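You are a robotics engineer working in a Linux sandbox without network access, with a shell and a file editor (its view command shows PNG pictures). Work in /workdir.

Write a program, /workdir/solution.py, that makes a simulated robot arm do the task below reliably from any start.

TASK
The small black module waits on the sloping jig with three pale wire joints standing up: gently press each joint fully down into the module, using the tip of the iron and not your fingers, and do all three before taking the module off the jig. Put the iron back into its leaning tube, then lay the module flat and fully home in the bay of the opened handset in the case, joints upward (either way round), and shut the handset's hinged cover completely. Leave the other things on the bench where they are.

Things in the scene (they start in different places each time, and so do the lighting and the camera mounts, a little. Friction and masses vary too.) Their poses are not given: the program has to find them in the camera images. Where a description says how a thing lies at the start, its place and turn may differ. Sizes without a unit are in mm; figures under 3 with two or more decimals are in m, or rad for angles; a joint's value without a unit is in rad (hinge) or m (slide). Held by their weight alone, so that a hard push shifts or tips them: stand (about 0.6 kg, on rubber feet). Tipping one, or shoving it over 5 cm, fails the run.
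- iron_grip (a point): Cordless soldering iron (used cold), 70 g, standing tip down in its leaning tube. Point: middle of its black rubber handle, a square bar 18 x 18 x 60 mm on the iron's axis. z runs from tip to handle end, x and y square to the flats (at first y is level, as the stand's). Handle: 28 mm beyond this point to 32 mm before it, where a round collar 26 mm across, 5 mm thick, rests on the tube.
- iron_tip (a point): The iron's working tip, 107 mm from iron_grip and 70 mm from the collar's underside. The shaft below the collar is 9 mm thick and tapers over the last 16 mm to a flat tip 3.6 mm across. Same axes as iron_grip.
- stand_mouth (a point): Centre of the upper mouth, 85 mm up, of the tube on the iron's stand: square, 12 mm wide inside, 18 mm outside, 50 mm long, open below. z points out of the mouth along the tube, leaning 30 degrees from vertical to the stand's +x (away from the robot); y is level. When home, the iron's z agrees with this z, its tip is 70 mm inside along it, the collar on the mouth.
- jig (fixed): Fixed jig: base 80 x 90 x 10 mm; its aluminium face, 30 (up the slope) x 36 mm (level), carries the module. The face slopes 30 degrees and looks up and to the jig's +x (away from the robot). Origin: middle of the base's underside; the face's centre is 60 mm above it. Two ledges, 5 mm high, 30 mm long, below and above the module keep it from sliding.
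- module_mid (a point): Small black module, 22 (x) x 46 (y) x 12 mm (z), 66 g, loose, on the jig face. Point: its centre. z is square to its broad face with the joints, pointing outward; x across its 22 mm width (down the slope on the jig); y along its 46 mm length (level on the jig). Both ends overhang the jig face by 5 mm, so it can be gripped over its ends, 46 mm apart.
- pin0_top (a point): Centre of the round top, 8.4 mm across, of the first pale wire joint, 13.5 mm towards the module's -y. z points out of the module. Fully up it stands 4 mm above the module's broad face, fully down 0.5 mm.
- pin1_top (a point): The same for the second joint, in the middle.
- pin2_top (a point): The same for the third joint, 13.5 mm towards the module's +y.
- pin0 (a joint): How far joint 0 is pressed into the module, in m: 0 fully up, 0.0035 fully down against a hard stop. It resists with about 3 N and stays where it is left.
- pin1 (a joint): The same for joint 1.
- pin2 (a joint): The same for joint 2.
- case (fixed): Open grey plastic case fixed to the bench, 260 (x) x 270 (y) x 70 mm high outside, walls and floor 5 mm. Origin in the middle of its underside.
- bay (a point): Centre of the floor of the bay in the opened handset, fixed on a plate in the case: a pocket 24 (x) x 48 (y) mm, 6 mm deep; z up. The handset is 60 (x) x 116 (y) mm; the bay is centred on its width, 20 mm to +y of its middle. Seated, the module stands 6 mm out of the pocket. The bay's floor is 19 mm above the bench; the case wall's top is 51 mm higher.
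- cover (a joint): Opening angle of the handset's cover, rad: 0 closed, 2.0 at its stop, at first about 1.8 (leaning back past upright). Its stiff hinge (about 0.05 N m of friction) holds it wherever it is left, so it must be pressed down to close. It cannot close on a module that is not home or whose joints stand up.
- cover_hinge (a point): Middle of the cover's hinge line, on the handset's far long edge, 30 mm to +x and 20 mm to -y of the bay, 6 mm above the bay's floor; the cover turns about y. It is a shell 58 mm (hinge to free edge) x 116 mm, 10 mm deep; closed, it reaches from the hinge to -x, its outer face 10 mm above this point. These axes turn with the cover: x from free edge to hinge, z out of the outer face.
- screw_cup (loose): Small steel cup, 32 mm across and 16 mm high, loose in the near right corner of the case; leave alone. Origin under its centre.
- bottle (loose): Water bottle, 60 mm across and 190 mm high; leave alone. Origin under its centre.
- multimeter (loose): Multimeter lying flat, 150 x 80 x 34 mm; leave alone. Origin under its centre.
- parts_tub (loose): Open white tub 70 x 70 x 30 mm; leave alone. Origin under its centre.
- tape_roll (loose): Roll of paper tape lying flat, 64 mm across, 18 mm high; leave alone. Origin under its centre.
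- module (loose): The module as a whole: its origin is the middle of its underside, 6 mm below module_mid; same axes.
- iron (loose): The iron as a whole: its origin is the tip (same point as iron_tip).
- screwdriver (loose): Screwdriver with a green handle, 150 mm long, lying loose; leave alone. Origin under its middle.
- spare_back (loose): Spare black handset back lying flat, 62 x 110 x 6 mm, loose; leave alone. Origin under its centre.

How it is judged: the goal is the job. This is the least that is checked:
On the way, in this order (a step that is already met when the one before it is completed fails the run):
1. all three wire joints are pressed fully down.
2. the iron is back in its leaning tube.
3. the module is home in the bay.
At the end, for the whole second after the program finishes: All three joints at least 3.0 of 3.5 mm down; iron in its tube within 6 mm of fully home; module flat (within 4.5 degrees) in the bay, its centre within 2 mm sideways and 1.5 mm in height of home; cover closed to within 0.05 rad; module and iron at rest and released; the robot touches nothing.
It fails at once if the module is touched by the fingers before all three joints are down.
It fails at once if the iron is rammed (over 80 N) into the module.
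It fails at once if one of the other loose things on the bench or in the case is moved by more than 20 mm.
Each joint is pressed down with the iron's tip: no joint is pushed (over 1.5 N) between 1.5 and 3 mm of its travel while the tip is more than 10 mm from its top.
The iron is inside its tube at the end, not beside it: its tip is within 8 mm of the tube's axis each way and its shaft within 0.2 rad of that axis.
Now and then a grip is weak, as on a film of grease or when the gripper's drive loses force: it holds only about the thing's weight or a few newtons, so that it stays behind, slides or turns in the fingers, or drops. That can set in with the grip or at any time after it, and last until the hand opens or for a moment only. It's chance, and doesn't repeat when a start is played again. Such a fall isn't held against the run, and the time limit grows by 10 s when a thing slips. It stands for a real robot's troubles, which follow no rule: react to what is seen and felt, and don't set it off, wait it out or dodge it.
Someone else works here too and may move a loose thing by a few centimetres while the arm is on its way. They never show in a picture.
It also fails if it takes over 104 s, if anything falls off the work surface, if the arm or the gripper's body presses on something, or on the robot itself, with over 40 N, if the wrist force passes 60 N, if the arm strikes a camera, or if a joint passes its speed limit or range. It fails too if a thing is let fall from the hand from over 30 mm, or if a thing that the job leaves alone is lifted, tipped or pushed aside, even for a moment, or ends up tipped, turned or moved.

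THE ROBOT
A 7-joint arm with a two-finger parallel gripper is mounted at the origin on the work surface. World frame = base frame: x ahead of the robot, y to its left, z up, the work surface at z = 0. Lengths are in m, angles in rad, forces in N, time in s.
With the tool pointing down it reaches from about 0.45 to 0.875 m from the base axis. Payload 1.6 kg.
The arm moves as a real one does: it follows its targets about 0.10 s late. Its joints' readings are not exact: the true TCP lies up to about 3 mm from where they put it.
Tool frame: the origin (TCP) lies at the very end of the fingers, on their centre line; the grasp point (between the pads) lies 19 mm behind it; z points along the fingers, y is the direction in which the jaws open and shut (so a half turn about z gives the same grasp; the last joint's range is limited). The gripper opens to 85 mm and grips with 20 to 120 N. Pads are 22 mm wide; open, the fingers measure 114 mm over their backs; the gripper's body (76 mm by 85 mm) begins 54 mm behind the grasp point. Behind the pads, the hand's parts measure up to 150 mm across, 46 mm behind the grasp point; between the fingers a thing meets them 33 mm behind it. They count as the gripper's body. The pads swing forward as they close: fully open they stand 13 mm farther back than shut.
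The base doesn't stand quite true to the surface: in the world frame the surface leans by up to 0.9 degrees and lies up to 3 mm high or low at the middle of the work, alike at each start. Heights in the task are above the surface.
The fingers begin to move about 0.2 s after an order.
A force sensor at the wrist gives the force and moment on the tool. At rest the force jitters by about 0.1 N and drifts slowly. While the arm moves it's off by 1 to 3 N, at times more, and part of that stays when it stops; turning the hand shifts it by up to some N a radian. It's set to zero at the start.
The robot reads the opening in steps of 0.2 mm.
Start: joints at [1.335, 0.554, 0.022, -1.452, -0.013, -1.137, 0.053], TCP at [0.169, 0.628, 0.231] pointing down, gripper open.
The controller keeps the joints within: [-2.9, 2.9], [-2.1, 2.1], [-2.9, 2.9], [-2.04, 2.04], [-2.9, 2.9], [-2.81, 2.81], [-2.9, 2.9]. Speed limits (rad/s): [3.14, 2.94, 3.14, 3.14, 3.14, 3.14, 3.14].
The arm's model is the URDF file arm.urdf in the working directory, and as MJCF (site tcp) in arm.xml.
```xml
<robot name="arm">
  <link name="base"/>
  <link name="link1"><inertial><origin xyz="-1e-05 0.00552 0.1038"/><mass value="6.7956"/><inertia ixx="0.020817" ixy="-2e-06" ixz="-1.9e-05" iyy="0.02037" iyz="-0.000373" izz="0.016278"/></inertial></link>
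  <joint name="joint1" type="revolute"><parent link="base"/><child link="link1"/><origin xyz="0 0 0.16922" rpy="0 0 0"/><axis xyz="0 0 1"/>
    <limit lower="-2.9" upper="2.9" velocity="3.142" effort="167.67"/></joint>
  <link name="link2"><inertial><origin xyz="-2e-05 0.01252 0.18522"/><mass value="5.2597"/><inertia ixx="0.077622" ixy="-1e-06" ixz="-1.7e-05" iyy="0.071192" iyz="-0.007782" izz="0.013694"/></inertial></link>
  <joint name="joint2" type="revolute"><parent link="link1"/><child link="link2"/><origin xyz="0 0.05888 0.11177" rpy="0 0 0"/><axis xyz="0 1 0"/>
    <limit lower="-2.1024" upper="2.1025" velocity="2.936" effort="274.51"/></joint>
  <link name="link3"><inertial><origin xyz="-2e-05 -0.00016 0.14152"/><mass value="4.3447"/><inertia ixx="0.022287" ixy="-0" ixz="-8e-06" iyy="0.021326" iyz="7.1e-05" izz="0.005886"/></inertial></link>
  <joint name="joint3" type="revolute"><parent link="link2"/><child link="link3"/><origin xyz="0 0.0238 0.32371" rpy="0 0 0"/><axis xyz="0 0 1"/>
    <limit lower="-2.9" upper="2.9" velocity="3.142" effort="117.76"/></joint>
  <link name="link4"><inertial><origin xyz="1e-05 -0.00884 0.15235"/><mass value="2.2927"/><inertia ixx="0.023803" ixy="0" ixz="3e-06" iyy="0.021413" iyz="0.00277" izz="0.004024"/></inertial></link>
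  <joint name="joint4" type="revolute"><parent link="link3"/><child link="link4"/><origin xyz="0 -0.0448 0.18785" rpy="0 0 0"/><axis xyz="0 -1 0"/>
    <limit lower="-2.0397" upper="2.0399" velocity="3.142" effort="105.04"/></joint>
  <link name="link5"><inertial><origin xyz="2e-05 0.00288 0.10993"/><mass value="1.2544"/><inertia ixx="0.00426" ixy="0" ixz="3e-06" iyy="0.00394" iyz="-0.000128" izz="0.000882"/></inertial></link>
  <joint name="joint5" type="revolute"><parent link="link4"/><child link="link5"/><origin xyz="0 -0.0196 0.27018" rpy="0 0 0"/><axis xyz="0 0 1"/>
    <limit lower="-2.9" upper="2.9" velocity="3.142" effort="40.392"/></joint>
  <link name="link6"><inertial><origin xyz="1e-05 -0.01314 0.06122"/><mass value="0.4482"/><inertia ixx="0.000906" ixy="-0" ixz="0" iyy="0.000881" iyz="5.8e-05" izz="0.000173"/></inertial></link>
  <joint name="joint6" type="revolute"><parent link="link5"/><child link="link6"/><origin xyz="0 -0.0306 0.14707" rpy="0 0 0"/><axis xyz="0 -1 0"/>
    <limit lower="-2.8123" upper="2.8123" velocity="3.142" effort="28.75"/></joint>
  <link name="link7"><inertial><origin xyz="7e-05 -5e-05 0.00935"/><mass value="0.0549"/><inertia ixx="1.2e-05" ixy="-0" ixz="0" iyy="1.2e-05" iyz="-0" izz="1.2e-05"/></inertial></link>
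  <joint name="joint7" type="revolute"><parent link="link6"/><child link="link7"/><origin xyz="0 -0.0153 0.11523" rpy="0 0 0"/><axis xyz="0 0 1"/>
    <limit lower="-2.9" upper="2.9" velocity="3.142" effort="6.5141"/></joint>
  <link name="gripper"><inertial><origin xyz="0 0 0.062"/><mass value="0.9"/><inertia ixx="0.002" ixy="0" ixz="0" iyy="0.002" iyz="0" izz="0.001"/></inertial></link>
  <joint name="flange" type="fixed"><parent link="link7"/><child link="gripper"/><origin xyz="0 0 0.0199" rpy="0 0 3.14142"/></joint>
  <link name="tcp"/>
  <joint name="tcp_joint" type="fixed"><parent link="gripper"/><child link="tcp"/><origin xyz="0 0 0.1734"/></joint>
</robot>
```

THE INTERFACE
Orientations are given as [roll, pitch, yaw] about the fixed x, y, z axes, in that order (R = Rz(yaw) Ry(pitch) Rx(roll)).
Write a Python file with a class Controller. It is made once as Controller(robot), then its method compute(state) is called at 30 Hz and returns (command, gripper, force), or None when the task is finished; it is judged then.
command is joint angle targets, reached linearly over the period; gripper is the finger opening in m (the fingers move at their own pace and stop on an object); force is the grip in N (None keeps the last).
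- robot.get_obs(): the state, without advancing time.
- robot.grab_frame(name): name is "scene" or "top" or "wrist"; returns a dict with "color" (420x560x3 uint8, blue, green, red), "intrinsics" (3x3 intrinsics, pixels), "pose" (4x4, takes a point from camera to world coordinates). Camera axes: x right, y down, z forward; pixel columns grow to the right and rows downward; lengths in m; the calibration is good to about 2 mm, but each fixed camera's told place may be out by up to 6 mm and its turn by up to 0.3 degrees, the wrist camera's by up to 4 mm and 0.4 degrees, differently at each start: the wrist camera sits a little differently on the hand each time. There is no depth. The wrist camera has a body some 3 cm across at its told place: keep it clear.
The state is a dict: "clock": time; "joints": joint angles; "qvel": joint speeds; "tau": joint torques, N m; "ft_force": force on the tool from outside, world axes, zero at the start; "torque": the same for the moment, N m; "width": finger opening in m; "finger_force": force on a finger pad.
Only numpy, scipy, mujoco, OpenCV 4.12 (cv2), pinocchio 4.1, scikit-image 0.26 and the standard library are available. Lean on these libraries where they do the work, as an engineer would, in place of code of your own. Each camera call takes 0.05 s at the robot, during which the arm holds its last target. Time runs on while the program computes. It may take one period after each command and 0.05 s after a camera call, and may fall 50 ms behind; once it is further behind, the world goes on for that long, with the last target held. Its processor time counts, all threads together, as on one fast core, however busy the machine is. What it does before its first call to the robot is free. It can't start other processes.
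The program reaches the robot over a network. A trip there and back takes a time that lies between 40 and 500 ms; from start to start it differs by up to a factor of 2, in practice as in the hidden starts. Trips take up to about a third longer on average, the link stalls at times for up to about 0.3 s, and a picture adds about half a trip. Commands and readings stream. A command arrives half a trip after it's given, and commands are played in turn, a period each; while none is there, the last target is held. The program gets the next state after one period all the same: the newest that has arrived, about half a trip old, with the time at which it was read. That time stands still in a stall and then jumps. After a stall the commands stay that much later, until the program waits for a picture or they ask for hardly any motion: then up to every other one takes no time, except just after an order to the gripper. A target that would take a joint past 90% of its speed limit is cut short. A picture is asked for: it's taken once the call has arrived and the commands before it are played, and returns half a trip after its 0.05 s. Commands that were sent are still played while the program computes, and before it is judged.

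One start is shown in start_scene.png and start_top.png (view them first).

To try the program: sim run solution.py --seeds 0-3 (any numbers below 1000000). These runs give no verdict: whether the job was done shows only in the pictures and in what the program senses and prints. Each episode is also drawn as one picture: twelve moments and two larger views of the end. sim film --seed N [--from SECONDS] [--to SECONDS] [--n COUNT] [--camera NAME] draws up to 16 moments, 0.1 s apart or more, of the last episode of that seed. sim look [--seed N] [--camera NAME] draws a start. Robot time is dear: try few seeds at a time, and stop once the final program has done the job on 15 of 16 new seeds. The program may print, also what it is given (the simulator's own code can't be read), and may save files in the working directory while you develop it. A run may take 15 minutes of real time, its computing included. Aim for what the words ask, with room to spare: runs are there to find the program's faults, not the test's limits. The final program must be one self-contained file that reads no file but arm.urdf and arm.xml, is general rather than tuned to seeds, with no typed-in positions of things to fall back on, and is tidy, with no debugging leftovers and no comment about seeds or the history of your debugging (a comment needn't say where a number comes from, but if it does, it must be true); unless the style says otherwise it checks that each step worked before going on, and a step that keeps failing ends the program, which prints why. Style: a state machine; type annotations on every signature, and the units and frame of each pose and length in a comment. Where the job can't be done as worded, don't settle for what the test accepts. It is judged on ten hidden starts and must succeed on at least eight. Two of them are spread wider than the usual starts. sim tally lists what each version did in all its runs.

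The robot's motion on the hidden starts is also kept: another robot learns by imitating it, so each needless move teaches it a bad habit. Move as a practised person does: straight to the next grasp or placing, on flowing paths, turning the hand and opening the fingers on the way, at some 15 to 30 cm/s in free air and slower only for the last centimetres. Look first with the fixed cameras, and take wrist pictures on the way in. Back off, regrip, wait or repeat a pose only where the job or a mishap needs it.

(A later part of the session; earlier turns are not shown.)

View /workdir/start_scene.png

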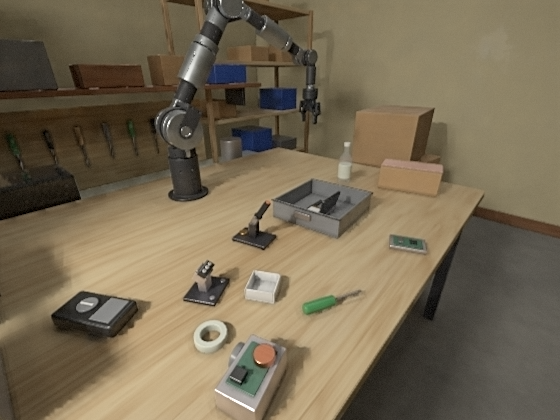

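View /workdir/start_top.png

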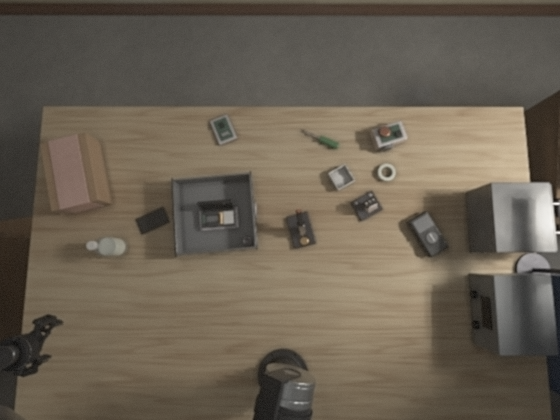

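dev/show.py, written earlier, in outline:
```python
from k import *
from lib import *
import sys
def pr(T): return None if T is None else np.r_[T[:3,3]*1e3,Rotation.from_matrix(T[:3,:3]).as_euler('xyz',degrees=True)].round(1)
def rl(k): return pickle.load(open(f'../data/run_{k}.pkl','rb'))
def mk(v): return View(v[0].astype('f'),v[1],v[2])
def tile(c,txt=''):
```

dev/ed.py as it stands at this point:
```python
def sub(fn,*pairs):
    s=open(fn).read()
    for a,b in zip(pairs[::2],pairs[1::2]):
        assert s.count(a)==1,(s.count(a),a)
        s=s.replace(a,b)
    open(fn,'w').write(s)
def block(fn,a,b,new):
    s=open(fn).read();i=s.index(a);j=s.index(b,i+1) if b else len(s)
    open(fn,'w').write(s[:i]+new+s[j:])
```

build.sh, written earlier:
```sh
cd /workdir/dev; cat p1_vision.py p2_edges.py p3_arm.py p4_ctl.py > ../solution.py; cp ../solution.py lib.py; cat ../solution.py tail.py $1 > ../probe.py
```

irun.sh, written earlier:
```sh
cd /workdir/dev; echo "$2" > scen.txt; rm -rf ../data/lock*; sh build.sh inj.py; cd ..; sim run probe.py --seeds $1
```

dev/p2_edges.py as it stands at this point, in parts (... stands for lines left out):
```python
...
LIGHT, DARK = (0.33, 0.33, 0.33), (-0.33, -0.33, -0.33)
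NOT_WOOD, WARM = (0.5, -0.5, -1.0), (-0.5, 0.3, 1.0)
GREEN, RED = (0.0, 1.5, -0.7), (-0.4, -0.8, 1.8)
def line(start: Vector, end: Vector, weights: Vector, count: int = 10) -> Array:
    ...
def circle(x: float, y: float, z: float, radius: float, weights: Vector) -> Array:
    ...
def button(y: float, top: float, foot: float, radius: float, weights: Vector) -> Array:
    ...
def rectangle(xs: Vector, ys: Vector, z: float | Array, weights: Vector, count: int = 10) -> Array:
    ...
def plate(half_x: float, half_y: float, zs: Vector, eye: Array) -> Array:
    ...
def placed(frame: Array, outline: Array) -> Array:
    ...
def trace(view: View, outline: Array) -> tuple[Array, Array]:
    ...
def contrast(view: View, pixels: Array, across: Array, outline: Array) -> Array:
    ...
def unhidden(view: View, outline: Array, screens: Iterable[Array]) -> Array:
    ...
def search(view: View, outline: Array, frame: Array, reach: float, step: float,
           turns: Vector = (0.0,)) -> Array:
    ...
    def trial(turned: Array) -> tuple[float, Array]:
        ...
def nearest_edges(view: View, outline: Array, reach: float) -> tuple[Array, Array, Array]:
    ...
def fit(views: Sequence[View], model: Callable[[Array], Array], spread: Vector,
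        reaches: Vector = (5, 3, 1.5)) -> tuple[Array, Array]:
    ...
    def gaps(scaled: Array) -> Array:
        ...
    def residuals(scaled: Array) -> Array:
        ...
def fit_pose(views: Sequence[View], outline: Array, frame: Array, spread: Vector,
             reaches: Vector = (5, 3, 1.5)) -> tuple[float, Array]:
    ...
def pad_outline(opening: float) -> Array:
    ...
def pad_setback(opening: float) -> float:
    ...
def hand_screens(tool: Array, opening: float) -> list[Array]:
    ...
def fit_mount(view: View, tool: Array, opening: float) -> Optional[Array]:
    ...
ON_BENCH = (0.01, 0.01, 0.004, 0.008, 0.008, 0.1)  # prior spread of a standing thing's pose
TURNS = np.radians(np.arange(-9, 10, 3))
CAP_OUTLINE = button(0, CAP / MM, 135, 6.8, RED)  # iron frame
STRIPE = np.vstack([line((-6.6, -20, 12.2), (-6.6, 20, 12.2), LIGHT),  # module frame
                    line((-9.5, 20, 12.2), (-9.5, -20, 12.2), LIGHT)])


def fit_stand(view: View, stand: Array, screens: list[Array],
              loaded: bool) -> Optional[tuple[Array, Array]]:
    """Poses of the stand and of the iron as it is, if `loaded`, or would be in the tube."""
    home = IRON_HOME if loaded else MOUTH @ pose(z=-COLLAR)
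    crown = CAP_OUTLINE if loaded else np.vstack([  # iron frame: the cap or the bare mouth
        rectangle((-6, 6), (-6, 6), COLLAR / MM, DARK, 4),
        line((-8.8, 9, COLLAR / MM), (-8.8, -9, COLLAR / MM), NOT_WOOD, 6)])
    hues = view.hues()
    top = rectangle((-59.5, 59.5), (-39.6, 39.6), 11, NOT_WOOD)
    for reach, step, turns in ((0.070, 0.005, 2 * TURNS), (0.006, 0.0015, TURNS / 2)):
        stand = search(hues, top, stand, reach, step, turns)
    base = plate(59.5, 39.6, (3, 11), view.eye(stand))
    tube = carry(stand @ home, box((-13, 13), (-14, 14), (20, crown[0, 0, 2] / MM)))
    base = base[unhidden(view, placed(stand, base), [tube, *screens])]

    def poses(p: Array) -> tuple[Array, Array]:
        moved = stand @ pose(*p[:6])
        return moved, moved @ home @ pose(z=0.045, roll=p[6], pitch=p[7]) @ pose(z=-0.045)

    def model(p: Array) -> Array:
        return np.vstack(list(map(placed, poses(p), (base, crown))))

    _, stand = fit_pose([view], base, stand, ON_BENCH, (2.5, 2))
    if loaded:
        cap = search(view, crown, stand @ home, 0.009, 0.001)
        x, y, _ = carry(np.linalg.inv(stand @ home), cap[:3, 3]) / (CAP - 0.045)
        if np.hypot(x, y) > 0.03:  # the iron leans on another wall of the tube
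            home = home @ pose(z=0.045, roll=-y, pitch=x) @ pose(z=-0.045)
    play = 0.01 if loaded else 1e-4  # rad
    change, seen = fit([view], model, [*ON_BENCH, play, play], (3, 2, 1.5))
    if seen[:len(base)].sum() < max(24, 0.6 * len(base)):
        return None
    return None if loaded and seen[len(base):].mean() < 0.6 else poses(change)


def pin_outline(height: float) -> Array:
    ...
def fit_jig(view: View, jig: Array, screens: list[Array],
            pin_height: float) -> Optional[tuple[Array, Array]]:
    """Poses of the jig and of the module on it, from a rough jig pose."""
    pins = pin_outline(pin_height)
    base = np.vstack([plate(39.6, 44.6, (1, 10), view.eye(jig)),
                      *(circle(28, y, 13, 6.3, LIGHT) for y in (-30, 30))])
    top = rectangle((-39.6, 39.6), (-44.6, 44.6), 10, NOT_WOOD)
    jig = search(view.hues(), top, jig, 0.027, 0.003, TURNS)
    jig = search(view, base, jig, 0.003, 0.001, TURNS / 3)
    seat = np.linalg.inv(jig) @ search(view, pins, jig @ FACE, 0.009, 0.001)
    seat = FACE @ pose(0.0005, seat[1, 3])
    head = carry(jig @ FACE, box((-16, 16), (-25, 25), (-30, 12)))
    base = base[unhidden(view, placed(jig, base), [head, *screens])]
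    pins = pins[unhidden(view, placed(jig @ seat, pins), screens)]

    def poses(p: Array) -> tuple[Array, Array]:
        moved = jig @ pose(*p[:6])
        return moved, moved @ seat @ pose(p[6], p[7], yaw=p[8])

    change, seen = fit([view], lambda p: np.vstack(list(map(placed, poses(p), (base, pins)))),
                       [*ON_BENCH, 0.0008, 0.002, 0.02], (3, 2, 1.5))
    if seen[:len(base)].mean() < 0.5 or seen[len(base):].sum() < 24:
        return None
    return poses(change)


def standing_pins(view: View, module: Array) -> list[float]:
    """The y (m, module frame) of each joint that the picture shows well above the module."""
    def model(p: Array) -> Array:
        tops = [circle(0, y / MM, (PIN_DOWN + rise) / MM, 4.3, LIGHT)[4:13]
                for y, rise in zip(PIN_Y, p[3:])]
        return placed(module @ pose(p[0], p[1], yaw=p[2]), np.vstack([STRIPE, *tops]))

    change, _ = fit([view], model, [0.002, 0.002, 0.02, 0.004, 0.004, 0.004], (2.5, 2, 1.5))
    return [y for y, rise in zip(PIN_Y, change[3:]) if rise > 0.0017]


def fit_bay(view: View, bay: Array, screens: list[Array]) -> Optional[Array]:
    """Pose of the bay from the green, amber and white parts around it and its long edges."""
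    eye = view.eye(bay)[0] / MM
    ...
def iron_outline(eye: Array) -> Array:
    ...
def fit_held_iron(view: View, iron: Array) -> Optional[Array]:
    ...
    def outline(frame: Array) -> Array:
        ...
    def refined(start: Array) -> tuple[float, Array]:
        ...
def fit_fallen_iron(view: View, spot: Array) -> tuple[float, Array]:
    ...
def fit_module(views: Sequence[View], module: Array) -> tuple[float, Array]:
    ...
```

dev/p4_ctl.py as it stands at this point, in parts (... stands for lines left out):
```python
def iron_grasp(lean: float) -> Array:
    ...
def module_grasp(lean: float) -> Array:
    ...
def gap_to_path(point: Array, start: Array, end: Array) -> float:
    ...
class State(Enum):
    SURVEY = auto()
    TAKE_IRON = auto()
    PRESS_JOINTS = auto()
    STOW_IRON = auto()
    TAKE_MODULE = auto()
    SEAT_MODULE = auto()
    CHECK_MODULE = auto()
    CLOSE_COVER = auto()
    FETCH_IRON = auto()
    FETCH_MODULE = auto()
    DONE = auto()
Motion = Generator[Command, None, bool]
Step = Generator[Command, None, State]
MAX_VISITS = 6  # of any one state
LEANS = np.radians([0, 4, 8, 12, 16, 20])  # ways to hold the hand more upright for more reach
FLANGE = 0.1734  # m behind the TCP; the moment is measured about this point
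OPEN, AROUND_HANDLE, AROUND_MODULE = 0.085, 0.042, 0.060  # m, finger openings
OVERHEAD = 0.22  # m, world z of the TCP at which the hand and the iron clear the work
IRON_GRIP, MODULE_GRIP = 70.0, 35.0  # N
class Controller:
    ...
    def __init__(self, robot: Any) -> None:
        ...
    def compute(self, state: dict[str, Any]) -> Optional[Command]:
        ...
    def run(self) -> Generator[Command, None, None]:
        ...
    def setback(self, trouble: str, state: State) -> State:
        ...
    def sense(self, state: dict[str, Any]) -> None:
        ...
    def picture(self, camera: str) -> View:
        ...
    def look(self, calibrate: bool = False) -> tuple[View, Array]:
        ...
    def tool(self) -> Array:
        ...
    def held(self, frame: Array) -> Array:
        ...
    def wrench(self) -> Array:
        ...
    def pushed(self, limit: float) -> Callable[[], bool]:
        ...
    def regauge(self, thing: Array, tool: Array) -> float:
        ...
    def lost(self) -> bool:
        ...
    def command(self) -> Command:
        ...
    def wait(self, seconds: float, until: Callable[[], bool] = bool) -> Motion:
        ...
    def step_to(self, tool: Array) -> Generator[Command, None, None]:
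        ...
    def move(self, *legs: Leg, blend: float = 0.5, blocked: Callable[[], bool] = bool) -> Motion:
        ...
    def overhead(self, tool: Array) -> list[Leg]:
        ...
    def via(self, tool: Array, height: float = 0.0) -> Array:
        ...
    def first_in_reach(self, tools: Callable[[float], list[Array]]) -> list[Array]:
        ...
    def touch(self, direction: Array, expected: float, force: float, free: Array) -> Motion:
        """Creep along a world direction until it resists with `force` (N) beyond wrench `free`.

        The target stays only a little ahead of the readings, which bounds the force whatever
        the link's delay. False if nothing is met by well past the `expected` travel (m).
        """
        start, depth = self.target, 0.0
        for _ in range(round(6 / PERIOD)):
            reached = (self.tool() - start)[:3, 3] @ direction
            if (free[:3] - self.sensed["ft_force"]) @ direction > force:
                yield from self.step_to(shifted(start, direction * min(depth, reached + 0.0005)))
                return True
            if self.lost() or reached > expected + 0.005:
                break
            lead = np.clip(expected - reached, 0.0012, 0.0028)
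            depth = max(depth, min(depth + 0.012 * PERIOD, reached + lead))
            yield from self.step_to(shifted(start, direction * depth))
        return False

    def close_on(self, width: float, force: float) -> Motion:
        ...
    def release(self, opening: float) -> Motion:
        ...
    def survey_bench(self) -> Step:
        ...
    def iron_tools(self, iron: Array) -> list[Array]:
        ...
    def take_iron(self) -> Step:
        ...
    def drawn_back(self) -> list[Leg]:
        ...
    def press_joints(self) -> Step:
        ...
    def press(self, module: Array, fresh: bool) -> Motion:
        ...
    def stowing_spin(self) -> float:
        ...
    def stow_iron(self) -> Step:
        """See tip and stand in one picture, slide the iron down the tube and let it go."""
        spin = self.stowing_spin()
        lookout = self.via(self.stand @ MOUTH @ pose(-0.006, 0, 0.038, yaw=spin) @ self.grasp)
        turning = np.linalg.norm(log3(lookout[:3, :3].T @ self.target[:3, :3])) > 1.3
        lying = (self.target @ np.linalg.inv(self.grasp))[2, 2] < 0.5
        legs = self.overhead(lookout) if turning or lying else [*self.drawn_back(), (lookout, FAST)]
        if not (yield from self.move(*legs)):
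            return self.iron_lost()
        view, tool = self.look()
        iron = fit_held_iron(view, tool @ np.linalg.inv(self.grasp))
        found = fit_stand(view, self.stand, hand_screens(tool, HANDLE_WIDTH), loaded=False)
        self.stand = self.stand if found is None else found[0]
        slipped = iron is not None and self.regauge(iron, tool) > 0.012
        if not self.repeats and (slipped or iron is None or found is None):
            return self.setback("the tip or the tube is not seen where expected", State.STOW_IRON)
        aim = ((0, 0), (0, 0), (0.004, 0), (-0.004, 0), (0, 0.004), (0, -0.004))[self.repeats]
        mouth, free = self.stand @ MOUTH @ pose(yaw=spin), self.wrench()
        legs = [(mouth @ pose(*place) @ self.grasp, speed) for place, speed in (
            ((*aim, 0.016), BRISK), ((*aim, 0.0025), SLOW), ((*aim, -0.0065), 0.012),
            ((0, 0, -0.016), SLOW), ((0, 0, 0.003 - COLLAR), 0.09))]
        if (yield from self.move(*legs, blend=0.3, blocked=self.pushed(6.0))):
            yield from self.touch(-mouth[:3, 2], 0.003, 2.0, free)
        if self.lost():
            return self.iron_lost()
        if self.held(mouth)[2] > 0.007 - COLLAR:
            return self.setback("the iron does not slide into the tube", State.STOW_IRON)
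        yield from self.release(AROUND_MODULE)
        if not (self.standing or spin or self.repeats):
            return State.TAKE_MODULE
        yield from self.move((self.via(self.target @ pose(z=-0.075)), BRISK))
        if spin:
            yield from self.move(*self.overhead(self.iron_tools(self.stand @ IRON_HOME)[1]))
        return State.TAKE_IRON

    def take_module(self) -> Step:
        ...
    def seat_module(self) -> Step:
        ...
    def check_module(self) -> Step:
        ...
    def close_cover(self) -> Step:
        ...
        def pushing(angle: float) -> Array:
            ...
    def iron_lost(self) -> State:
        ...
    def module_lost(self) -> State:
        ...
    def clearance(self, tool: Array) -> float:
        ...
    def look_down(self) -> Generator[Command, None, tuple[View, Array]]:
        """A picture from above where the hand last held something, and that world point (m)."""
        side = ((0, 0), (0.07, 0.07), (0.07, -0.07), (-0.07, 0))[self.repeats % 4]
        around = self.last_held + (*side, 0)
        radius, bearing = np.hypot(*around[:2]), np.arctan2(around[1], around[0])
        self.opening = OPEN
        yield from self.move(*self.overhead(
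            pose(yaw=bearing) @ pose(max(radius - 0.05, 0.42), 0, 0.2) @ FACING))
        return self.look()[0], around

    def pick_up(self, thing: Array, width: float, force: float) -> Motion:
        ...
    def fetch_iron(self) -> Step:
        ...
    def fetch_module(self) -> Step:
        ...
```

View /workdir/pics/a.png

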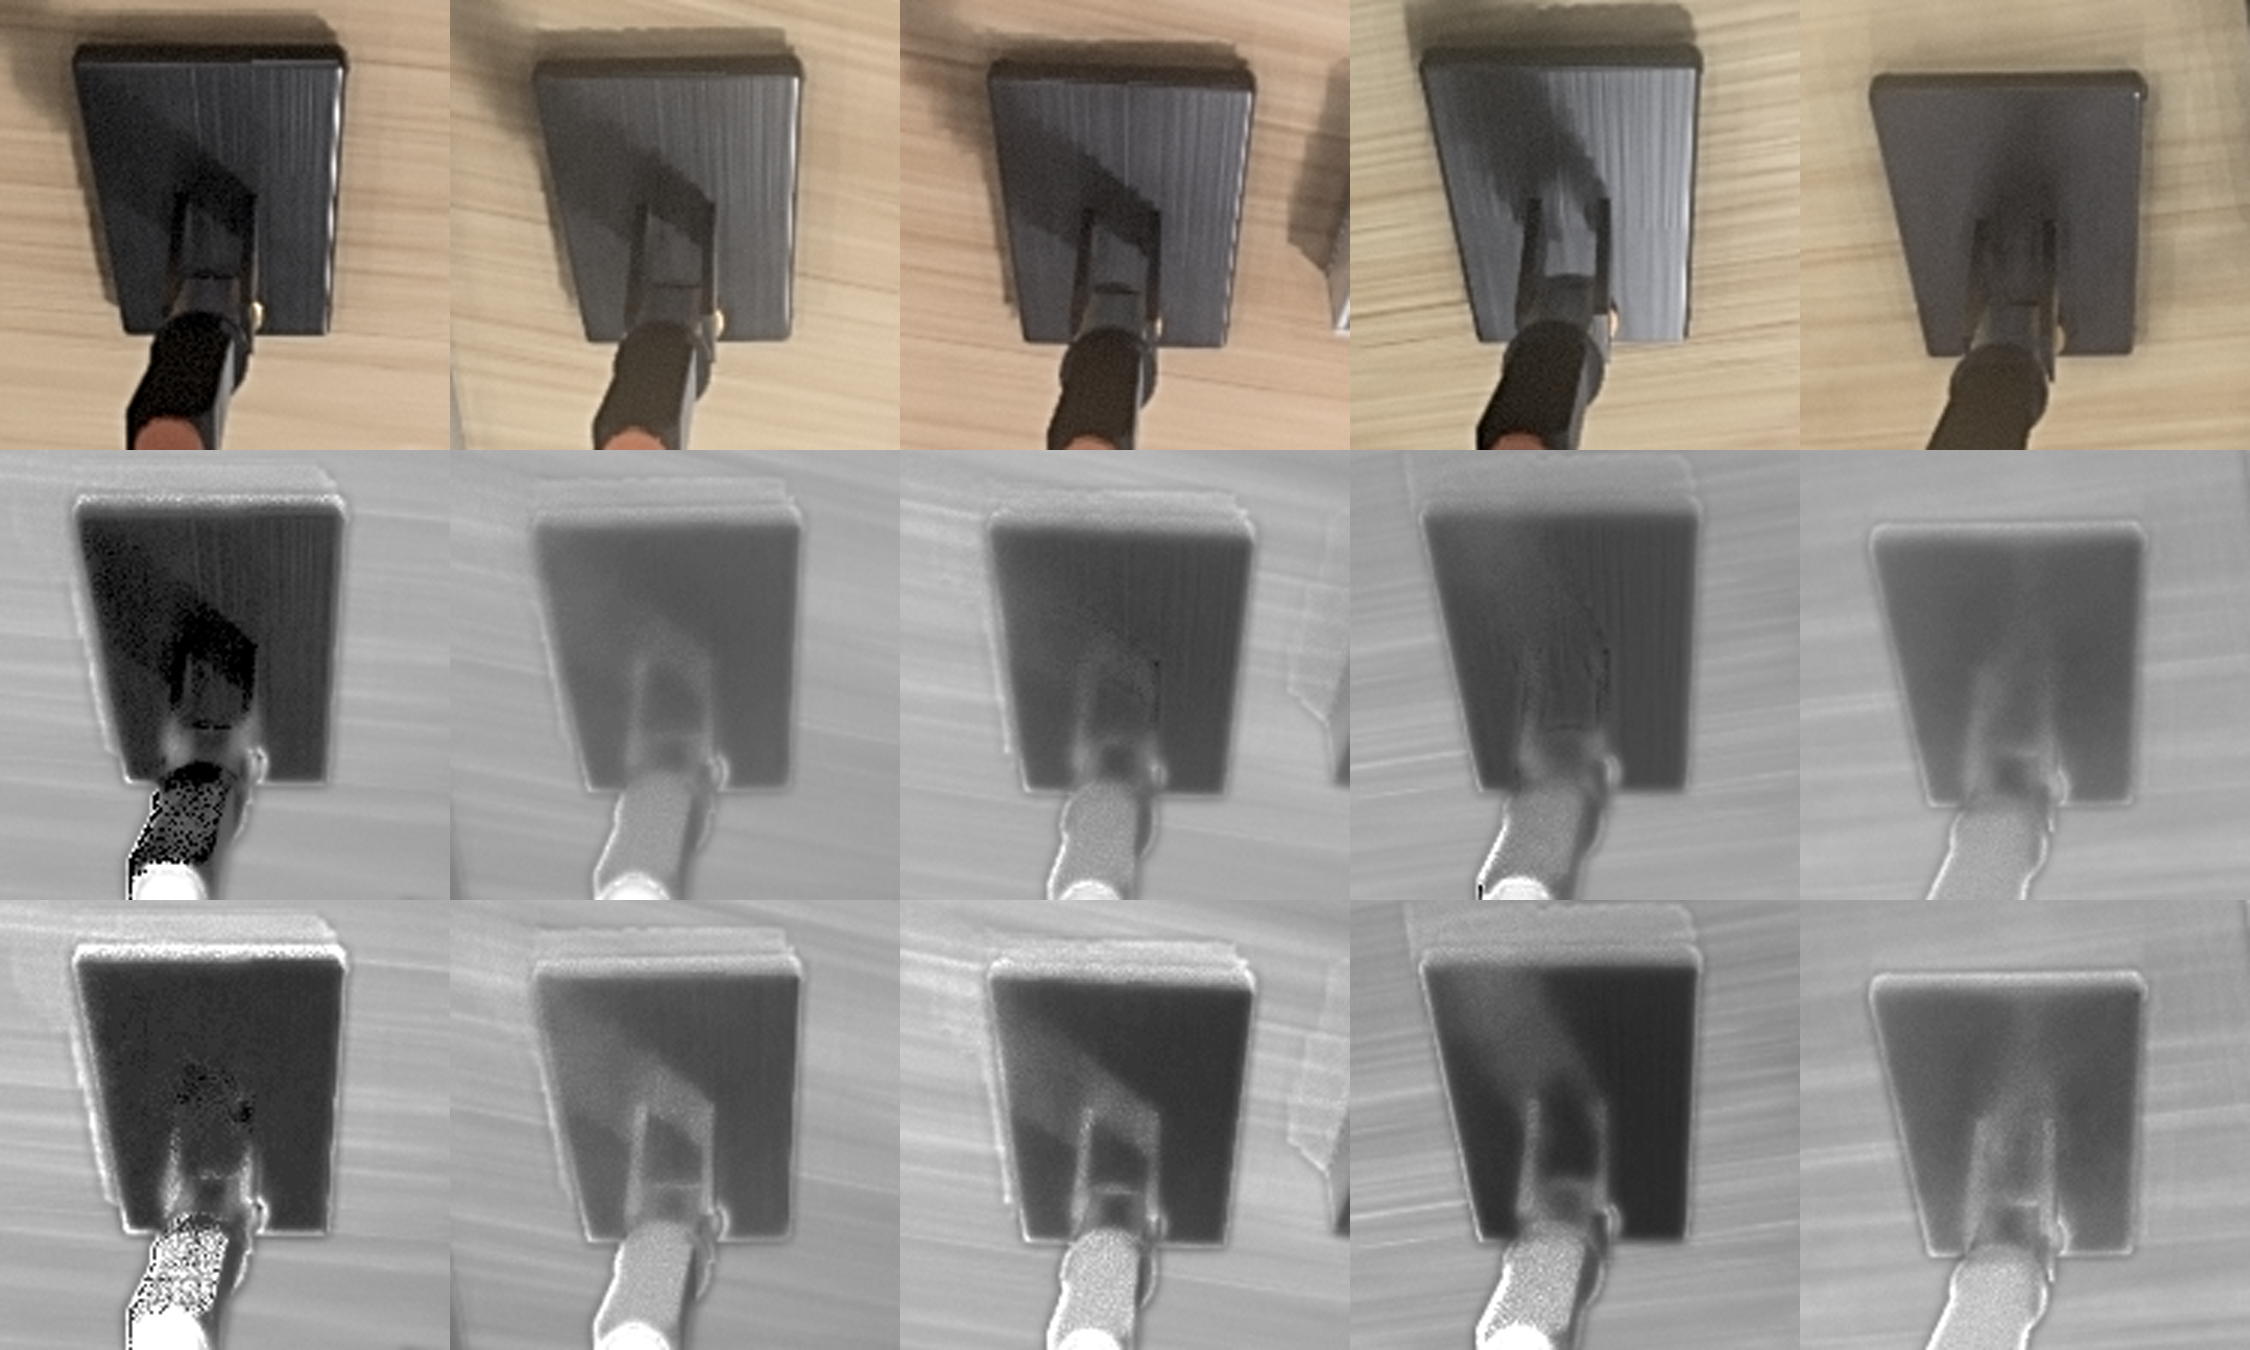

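```bash
cd /workdir/dev; export OMP_NUM_THREADS=1 OPENBLAS_NUM_THREADS=1; python -c "
from show import *
for nm,hx,hy,z in (('fit_stand',59.5,39.6,11),('fit_jig',39.6,44.6,10)):
  P=[]
  for k in (0,1,2,3,5,6,7,8,9):
    for c in rl(k)[2]:
      if c[0]==nm: P.append(fit([mk(c[1]).hues()],lambda p:placed(c[5][0],rectangle((-hx+p[0],hx+p[1]),(-hy+p[2],hy+p[3]),z,NOT_WOOD)),[3]*4)[0])
  print(nm,np.median(P,0),np.std(P,0))
"
```

```text
Traceback (most recent call last):
  File "<string>", line 7, in <module>
    if c[0]==nm: P.append(fit([mk(c[1]).hues()],lambda p:placed(c[5][0],rectangle((-hx+p[0],hx+p[1]),(-hy+p[2],hy+p[3]),z,NOT_WOOD)),[3]*4)[0])
                          ~~~^^^^^^^^^^^^^^^^^^^^^^^^^^^^^^^^^^^^^^^^^^^^^^^^^^^^^^^^^^^^^^^^^^^^^^^^^^^^^^^^^^^^^^^^^^^^^^^^^^^^^^^^^^^^^^
  File "/workdir/dev/lib.py", line 384, in fit
    edges = [nearest_edges(view, model(guess * spread), reach) for view in views]
                                 ~~~~~^^^^^^^^^^^^^^^^
  File "<string>", line 7, in <lambda>
    if c[0]==nm: P.append(fit([mk(c[1]).hues()],lambda p:placed(c[5][0],rectangle((-hx+p[0],hx+p[1]),(-hy+p[2],hy+p[3]),z,NOT_WOOD)),[3]*4)[0])
                                                                ~~~~^^^
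TypeError: 'NoneType' object is not subscriptable
```

```bash
cd /workdir/dev; export OMP_NUM_THREADS=1 OPENBLAS_NUM_THREADS=1; python -c "
from show import *
for nm,hx,hy,z in (('fit_stand',59.5,39.6,11),('fit_jig',39.6,44.6,10)):
  P=[]
  for k in (0,1,2,3,5,6,7,8,9):
    for c in rl(k)[2]:
      if c[0]==nm and c[5]: P.append(fit([mk(c[1]).hues()],lambda p:placed(c[5][0],rectangle((-hx+p[0],hx+p[1]),(-hy+p[2],hy+p[3]),z,NOT_WOOD)),[3]*4)[0])
  print(nm,np.median(P,0),np.std(P,0))
"
```

```text
fit_stand [ 1.8092  1.7443  1.8092 -1.2638] [1.2145 1.0455 0.3148 0.2542]
fit_jig [ 2.0715  2.4499  1.3803 -1.0761] [0.9526 0.9432 0.5061 0.3431]
```

```bash
cd /workdir/dev; export OMP_NUM_THREADS=1 OPENBLAS_NUM_THREADS=1; python - <<'E'
from ed import *
sub('p2_edges.py',"def fit_stand(",'''def find_plate(view: View, frame: Array, size: Vector, reach: float) -> Array:
    """Pose, within `reach` (m) of `frame`, of a grey base plate (size in mm) by its hue alone."""
    x, y = size[0] / 2, size[1] / 2 - 1.8  # the wood's hue bleeds over the edges
    top, hues = rectangle((2 - x, 1.5 + x), (-y, y), size[2], NOT_WOOD), view.hues()
    frame = search(hues, top, frame, reach, 0.005, 2 * TURNS)
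    return fit_pose([hues], top, frame, ON_BENCH, (9, 5, 3))[1]


def fit_stand(''','''    hues = view.hues()
    top = rectangle((-59.5, 59.5), (-39.6, 39.6), 11, NOT_WOOD)
    for reach, step, turns in ((0.070, 0.005, 2 * TURNS), (0.006, 0.0015, TURNS / 2)):
        stand = search(hues, top, stand, reach, step, turns)
''','''    stand = find_plate(view, stand, (120, 80, 11), 0.075)
''',"ON_BENCH, (2.5, 2))","ON_BENCH, (2, 1.5))","play, play], (3, 2, 1.5))","play, play], (2.5, 2, 1.5))",'''    top = rectangle((-39.6, 39.6), (-44.6, 44.6), 10, NOT_WOOD)
    jig = search(view.hues(), top, jig, 0.027, 0.003, TURNS)
    jig = search(view, base, jig, 0.003, 0.001, TURNS / 3)
''','''    jig = find_plate(view, jig, (80, 90, 10), 0.03)
''',"(3, 2, 1.5))\n    if seen[:len(base)].mean()","(2.5, 2, 1.5))\n    if seen[:len(base)].mean()","np.hypot(x, y) > 0.03","np.hypot(x, y) > 0.018")
E
sh build.sh; for n in fit_stand fit_jig; do python reg.py $n; done; python reg.py fit_held_iron 4
```

View /workdir/pics/fit_held_iron.png

```text
fit_stand 48 median spread 0.07 time 0.06 [('0.2', 0, 4.1), ('12.28', 4, 0.1), ('12.30', 2, 0.1), ('12.32', 8, 0.0), ('12.34', 8, 0.0), ('14.37', 8, 0.0), ('14.39', 8, 0.0), ('15.16', 8, 0.0), ('15.18', 8, 0.0)]
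fit_jig 32 median spread 0.07 time 0.03 []
fit_held_iron 32 median spread 0.56 time 0.25 [('5.3', 0, 2.0), ('6.3', 0, 2.6), ('9.5', 0, 1.9), ('10.3', 8, 0.0), ('12.27', 8, 0.0), ('12.29', 8, 0.0), ('12.48', 0, 2.4), ('13.3', 8, 0.0), ('14.36', 8, 0.0), ('14.38', 6, 2.9)]
```

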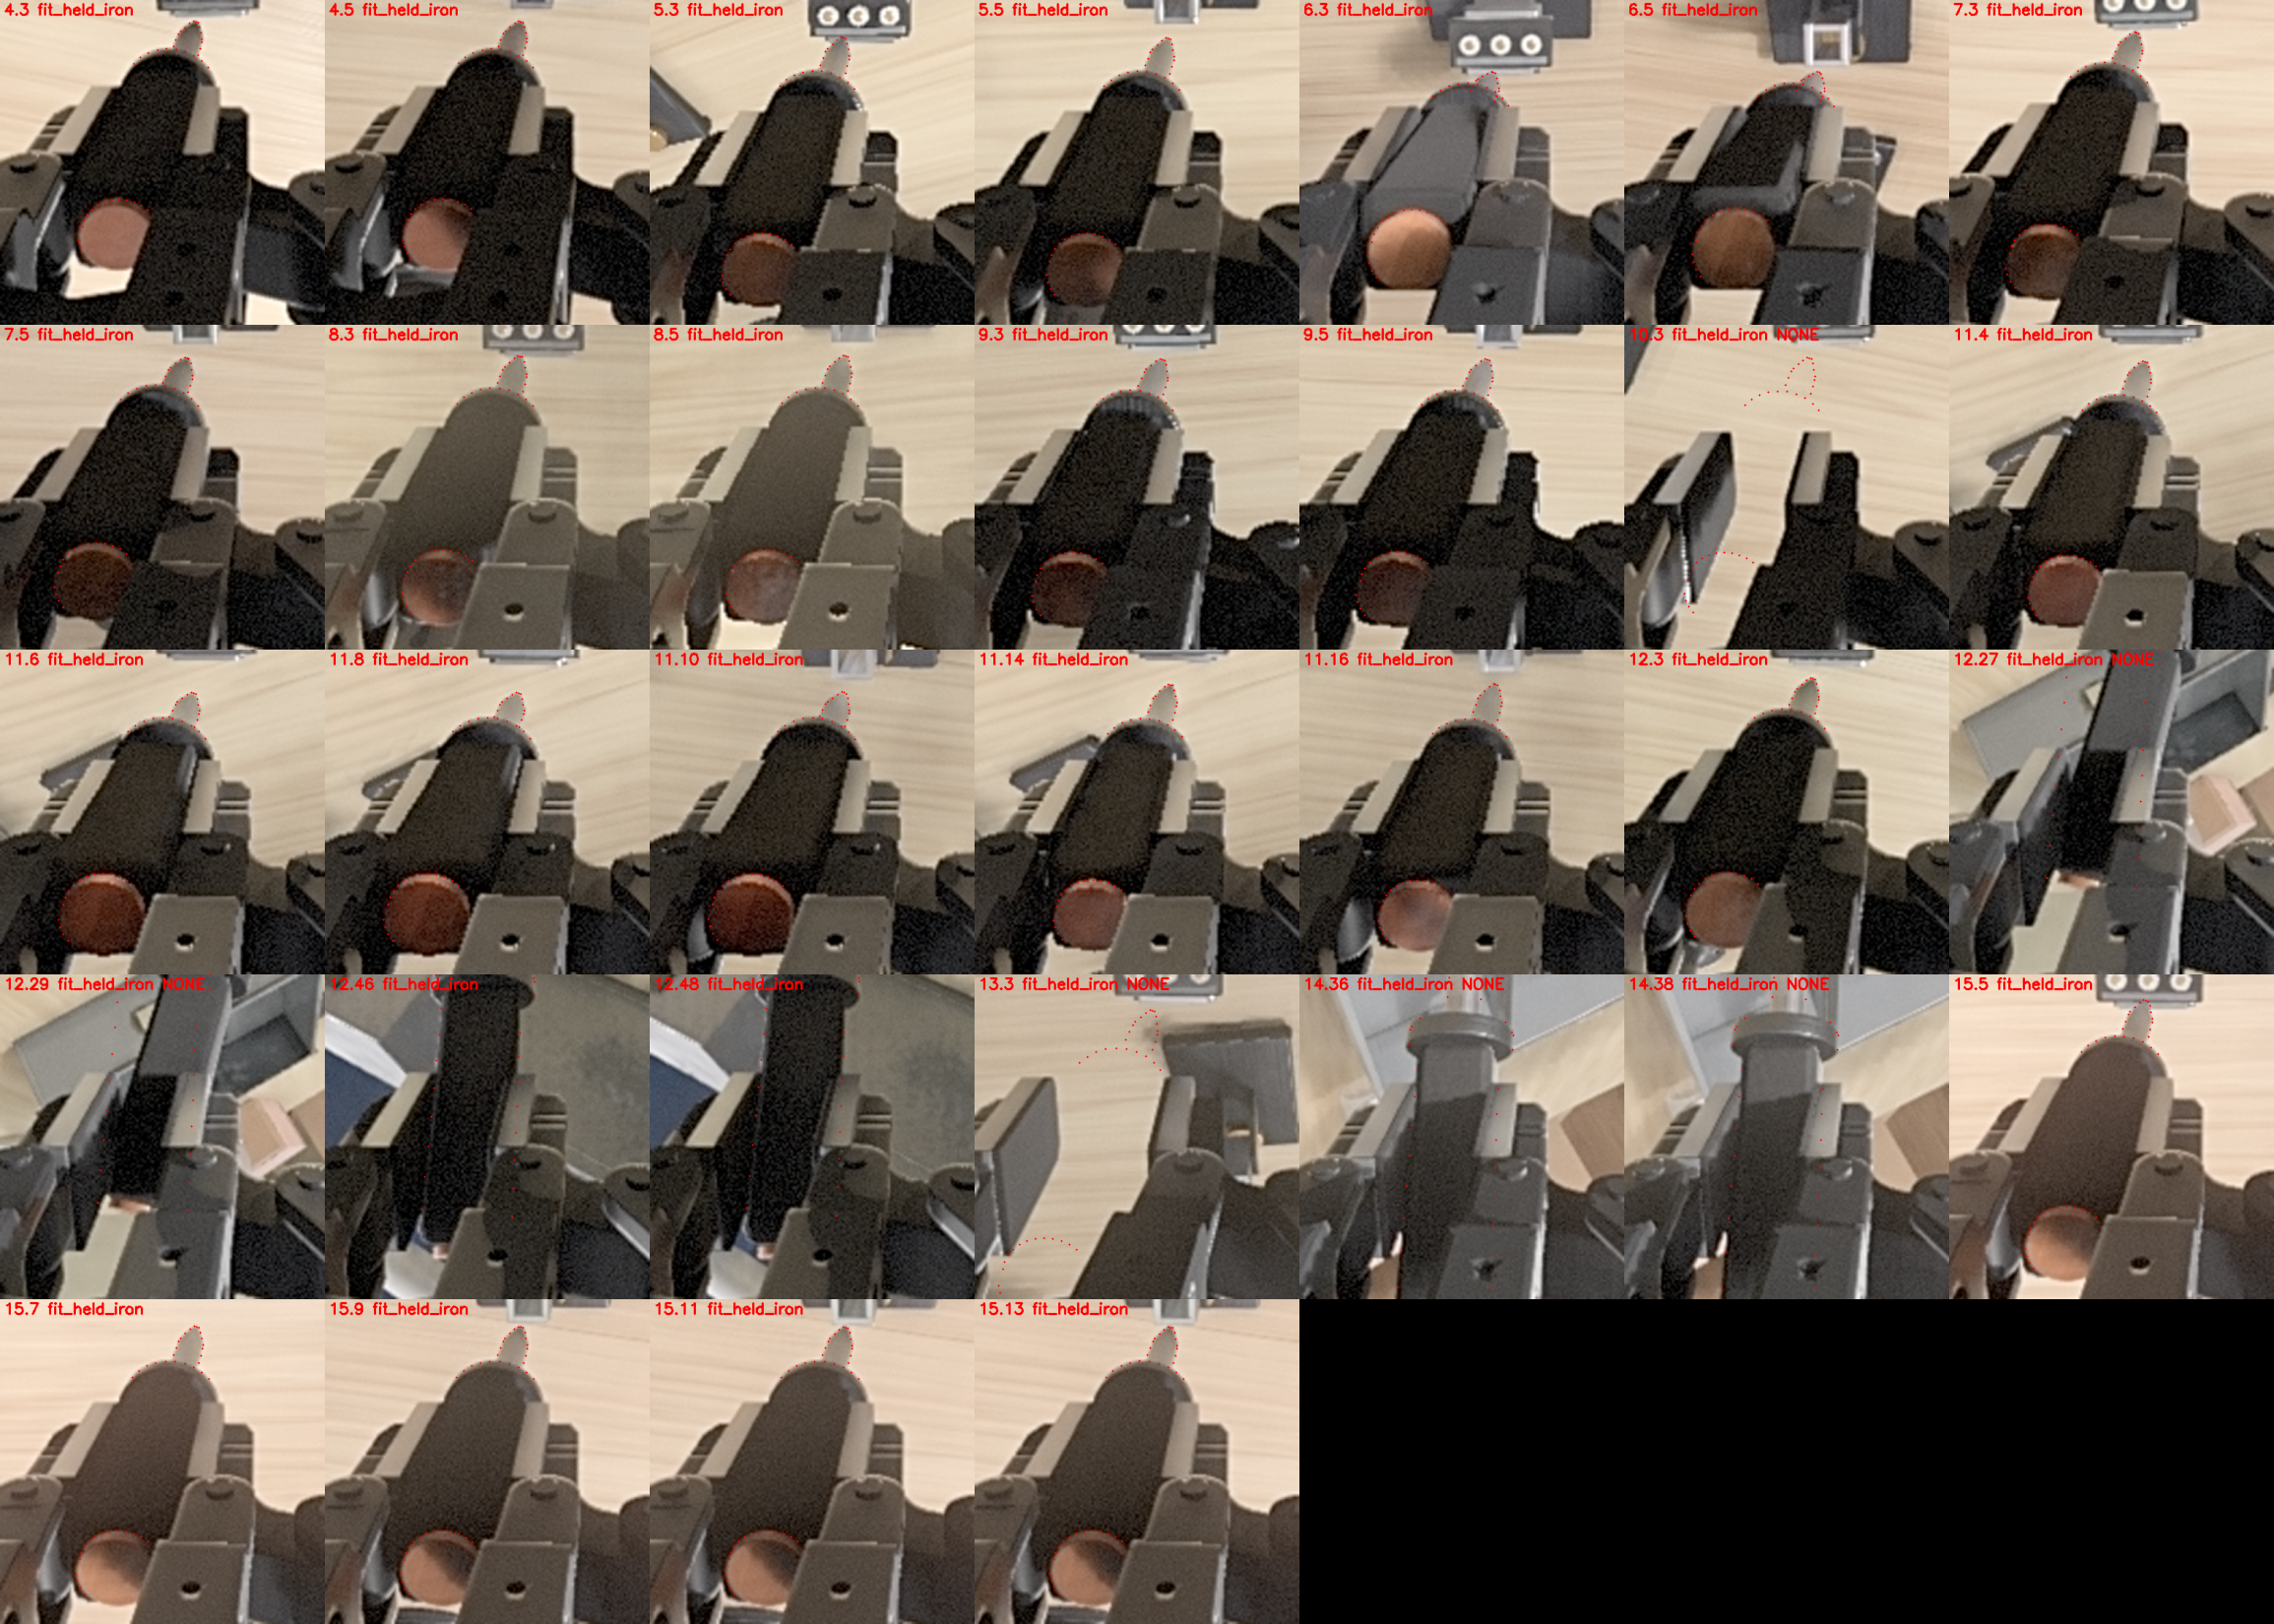

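```bash
cd /workdir/dev; export OMP_NUM_THREADS=1 OPENBLAS_NUM_THREADS=1; python - <<'E'
from ed import *
f='p4_ctl.py'
sub(f,'''        if (yield from self.move(*legs, blend=0.3, blocked=self.pushed(6.0))):
            yield from self.touch(-mouth[:3, 2], 0.003, 2.0, free)
''','''        entered = yield from self.move(*legs, blend=0.3, blocked=self.pushed(6.0))
        seated = entered and (yield from self.touch(-mouth[:3, 2], 0.003, 2.0, free))
''',"if self.held(mouth)[2] > 0.007 - COLLAR:","if self.held(mouth)[2] > 0.007 - COLLAR or (entered and not seated):","reached > expected + 0.005","reached > expected + 0.006",
"((0, 0), (0.07, 0.07), (0.07, -0.07), (-0.07, 0))","((0.02, 0), (0.12, 0.06), (0.12, -0.06), (-0.08, 0))")
E
sh build.sh; python -c "
from show import *
n,v,a,b,kw,r=rl(0)[2][2];v=mk(v);rg=np.random.default_rng(0)
for i in range(10):
    g=a@pose(*rg.uniform(-1,1,3)*[.02,.02,.003]);p=find_plate(v,g,(120,80,11),.075);s,I=fit_stand(v,g,*b,**kw);print(pr(p),pr(s),pr(np.linalg.inv(s@IRON_HOME)@I)[3:])
"
sh irun.sh 13-15 "[dict(seat_module=(2.6,.2,.052)),dict(seat_module=(1.0,.2,.052)),dict(seat_module=(1.6,.2,.052))]"
```

```text
[ 391.9 -192.9    5.4    0.1   -0.   -10. ] [ 391.9 -192.7    5.4    0.2    0.4  -10.1] [-1.1  1.9 -0. ]
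[ 393.5 -193.2    5.5   -0.     0.   -10.1] [ 395.8 -193.5    5.6   -0.4    0.7  -10. ] [-0.  0. -0.]
[ 393.2 -193.2    5.3   -0.    -0.   -10.2] [ 395.8 -193.5    5.6   -0.4    0.7  -10. ] [ 0.  0. -0.]
[ 392.9 -193.     5.    -0.    -0.   -10.1] [ 395.9 -193.5    5.7   -0.4    0.7  -10.1] [-0.  0.  0.]
[ 393.3 -193.2    5.4   -0.    -0.   -10.2] [ 395.8 -193.5    5.6   -0.4    0.7  -10.1] [-0.  0. -0.]
[ 393.2 -193.1    5.3   -0.    -0.   -10.1] [ 395.8 -193.5    5.6   -0.4    0.8  -10. ] [-0.1  0.   0. ]
[ 393.1 -193.1    5.2   -0.    -0.   -10.1] [ 395.8 -193.5    5.6   -0.4    0.7  -10.1] [-0.1  0.  -0. ]
[ 393.2 -193.2    5.3   -0.    -0.   -10.2] [ 395.8 -193.5    5.6   -0.4    0.8  -10. ] [-0. -0.  0.]
[ 392.6 -193.1    6.     0.1   -0.   -10.1] [ 391.8 -192.8    5.6   -0.     0.2  -10. ] [-0.8  2.3  0. ]
[ 393.3 -193.2    5.3   -0.    -0.   -10.2] [ 395.9 -193.5    5.7   -0.4    0.7  -10. ] [-0.   0.1  0. ]
seed 13: ran (41.36 s, 3.45 s of it while the program computed)
  peaks (forces smoothed over 0.04 s; joint_speed as a share of its limit): {'wrist_N': 9.05, 'joint_speed': 0.3}
  printed:
    PLAN {'seat_module': (1.6, 0.2, 0.052)}
        fit_stand [-8.1 -3.5  2.4 -0.3  0.4 -2. ] [ 0.3 -0.2  0.  -0.2 -0.3  0. ] z 2.4
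        WEAK True 7.2833 15.904029607772827 0.01785
        WEAK False 7.3833 68.1492269039154 0.017
        fit_held_iron [-0.4  0.1 -2.2 -0.   1.4  0. ]  z 113.8
        fit_jig [-7.7  0.4  5.9 -0.1 -0.2 -0.4] [ 0.8  1.6  0.   0.   0.  -0.3] z 5.9
        press True [  0.17 -13.51  12.27] t 11.4
        press True [ 0.46  0.46 12.14] t 12.9
        press True [ 0.61 14.22 12.02] t 14.6
        fit_held_iron [ 0.  -0.1 -0.3 -0.1 -0.1  0. ]  z 122.5
        fit_stand [ 0.4 -0.   0.5 -0.2 -0.4  0.1] [ 2.4 -0.   0.  -0.  -3.2 -0. ] z 2.9
        touch True [  0.03  -0.08 -71.02] t 20.2
        fit_jig [ 0.1 -0.2 -0.2 -0.2 -0.2  0.2] [ 0.9  1.5 -0.  -0.   0.  -0.1] z 5.6
        WEAK True 27.05 0.0 0.05151
    27.4 s: the module has left the fingers; next FETCH_MODULE
        WEAK False 27.45 0.0 0.013770000000000001
    29.3 s: the module is not in sight with its joints upward; next FETCH_MODULE
    31.2 s: the module is not in sight with its joints upward; next FETCH_MODULE
    33.2 s: the module is not in sight with its joints upward; next FETCH_MODULE
    35.5 s: the module is not in sight with its joints upward; next FETCH_MODULE
    37.3 s: the module is not in sight with its joints upward; next FETCH_MODULE
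    39.2 s: the module is not in sight with its joints upward; next FETCH_MODULE
    Giving up in FETCH_MODULE: it keeps going wrong (the module is not in sight with its joints upward).
        saved 16
seed 14: ran (54.71 s, 3.86 s of it while the program computed)
  peaks (forces smoothed over 0.04 s; joint_speed as a share of its limit): {'wrist_N': 32.97, 'joint_speed': 0.39}
  printed:
    PLAN {'seat_module': (2.6, 0.2, 0.052)}
        fit_stand [-5.1 -6.5  2.3 -0.3  0.8  1. ] [ 0.1 -0.1  0.  -0.1 -0.1  0. ] z 2.3
        fit_held_iron [-0.7  0.4 -0.3  0.1  0.2  0. ]  z 116.3
        fit_jig [-3.4 -4.9  4.7 -0.1 -0.2 -0.9] [ 0.8  1.9 -0.  -0.   0.  -0.3] z 4.7
        press True [  0.18 -13.48  12.15] t 11.3
        press True [ 0.31  0.36 12.  ] t 12.9
        press True [ 0.54 14.26 11.86] t 14.5
        fit_held_iron [ 0.  -0.1  0.1 -0.   0.   0. ]  z 122.5
        fit_stand [ 0.7 -0.   1.3  0.  -0.4  0. ] [ 2.4  0.   0.   0.  -3.2 -0. ] z 3.7
        touch True [ -0.01  -0.18 -71.84] t 20.3
        fit_jig [ 0.1 -0.4 -0.1 -0.1  0.1  0.2] [ 0.8  1.9  0.   0.   0.  -0. ] z 4.6
        WEAK True 27.9667 0.5151200015097857 0.04624
        fit_bay [-1.4 -6.1 -0.7  0.1  0.   0. ]  z 18.3
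    28.5 s: the module or the bay cannot be made out; next SEAT_MODULE
    28.7 s: the module has left the fingers; next FETCH_MODULE
        WEAK False 28.675 0.0 0.0
        fit_module [-5.4  1.8 -0.5  0.   0.   2.2] seen 0.75 z 11.5
        fit_module [ 5.  -1.7 -0.3 -0.  -0.   6. ] seen 0.71 z 11.7
        fit_module [-4.9  0.9 -0.5 -0.   0.   9.2] seen 0.73 z 11.5
    35.2 s: the fallen module was not picked up; next FETCH_MODULE
    38.3 s: the module is not in sight with its joints upward; next FETCH_MODULE
    40.3 s: the module is not in sight with its joints upward; next FETCH_MODULE
    42.7 s: the module is not in sight with its joints upward; next FETCH_MODULE
        fit_module [-4.8  2.  -0.4  0.   0.   1.9] seen 0.75 z 11.6
        fit_module [ 4.4 -1.3 -0.5 -0.  -0.   5.9] seen 0.73 z 11.5
        fit_module [-4.3  0.8 -0.4 -0.   0.   8.5] seen 0.71 z 11.6
    49.3 s: the fallen module was not picked up; next FETCH_MODULE
    52.4 s: the module is not in sight with its joints upward; next FETCH_MODULE
    Giving up in FETCH_MODULE: it keeps going wrong (the module is not in sight with its joints upward).
        saved 18
seed 15: ran (43.63 s, 0.81 s of it while the program computed)
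  peaks (forces smoothed over 0.04 s; joint_speed as a share of its limit): {'wrist_N': 13.01, 'joint_speed': 0.42}
  printed:
    PLAN {'seat_module': (1.0, 0.2, 0.052)}
        fit_stand [-5.1 -2.4  6.2 -0.2  1.1 -0.8] [ 0.2  0.   0.   0.  -0.2  0. ] z 6.2
        fit_held_iron [-0.1  0.3 -0.8  0.1  0.3  0. ]  z 114.0
        fit_jig [-0.9 -5.4  5.5  0.4 -0.3  0.4] [-1.6  2.4 -0.   0.   0.  -0.3] z 5.5
        press True [ 0.13 13.88  8.4 ] t 12.0
        press True [ 0.06 -0.49  8.48] t 13.6
        press True [  0.1  -13.65   8.56] t 15.2
        fit_held_iron [-0.2  0.1 -0.   0.   0.1  0. ]  z 127.9
        fit_stand [-0.6  0.1  0.2  0.1 -0.1 -0.1] [ 2.4  0.   0.   0.  -3.2  0. ] z 6.5
        touch True [  0.19  -0.1  -71.12] t 20.5
        fit_jig [-4.8 -0.2 -2.1 -0.5  0.3 -0.7] [ 0.9  2.3  0.   0.   0.  -0.2] z 3.5
        WEAK True 24.6667 11.70521467924118 0.04556
    25.3 s: the module has left the fingers; next TAKE_MODULE
        WEAK False 25.2917 0.0 0.01088
        fit_jig [ 0.  -0.1  0.3 -0.1  0.1  0. ] [ 1.   4.6  0.  -0.   0.  -0.2] z 3.8
        WEAK True 28.3167 0.0 0.04828
    28.8 s: the module has left the fingers; next TAKE_MODULE
        WEAK False 28.75 0.0 0.013770000000000001
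        fit_jig [ 0.  -0.1 -0.1 -0.   0.   0.1] [ 0.9  4.9 -0.   0.   0.  -0.1] z 3.7
        fit_module [ 0.4  0.3 -0.6  0.  -0.1  0.1] seen 1.00 z 53.3
        fit_bay [-0.4 -2.9 -0.2  0.4 -0.1 -0.8]  z 18.8
        touch True [ 0.37 -0.37  0.15] t 36.5
        fit_bay [-0.6 -0.2  0.2  0.1  0.4 -0.2]  z 18.9
        fit_module [ 0.3 -0.4 -0.3  0.  -0.   0. ] seen 1.00 z 18.6
        touch True [-34.21  -0.11  10.91] t 40.9
    Job done after 41.7 s.
        saved 17
seed 13 drawn, picture: /workdir/pics/film_37_13.png
seed 14 drawn, picture: /workdir/pics/film_37_14.png
seed 15 drawn, picture: /workdir/pics/film_37_15.png
3 run
```

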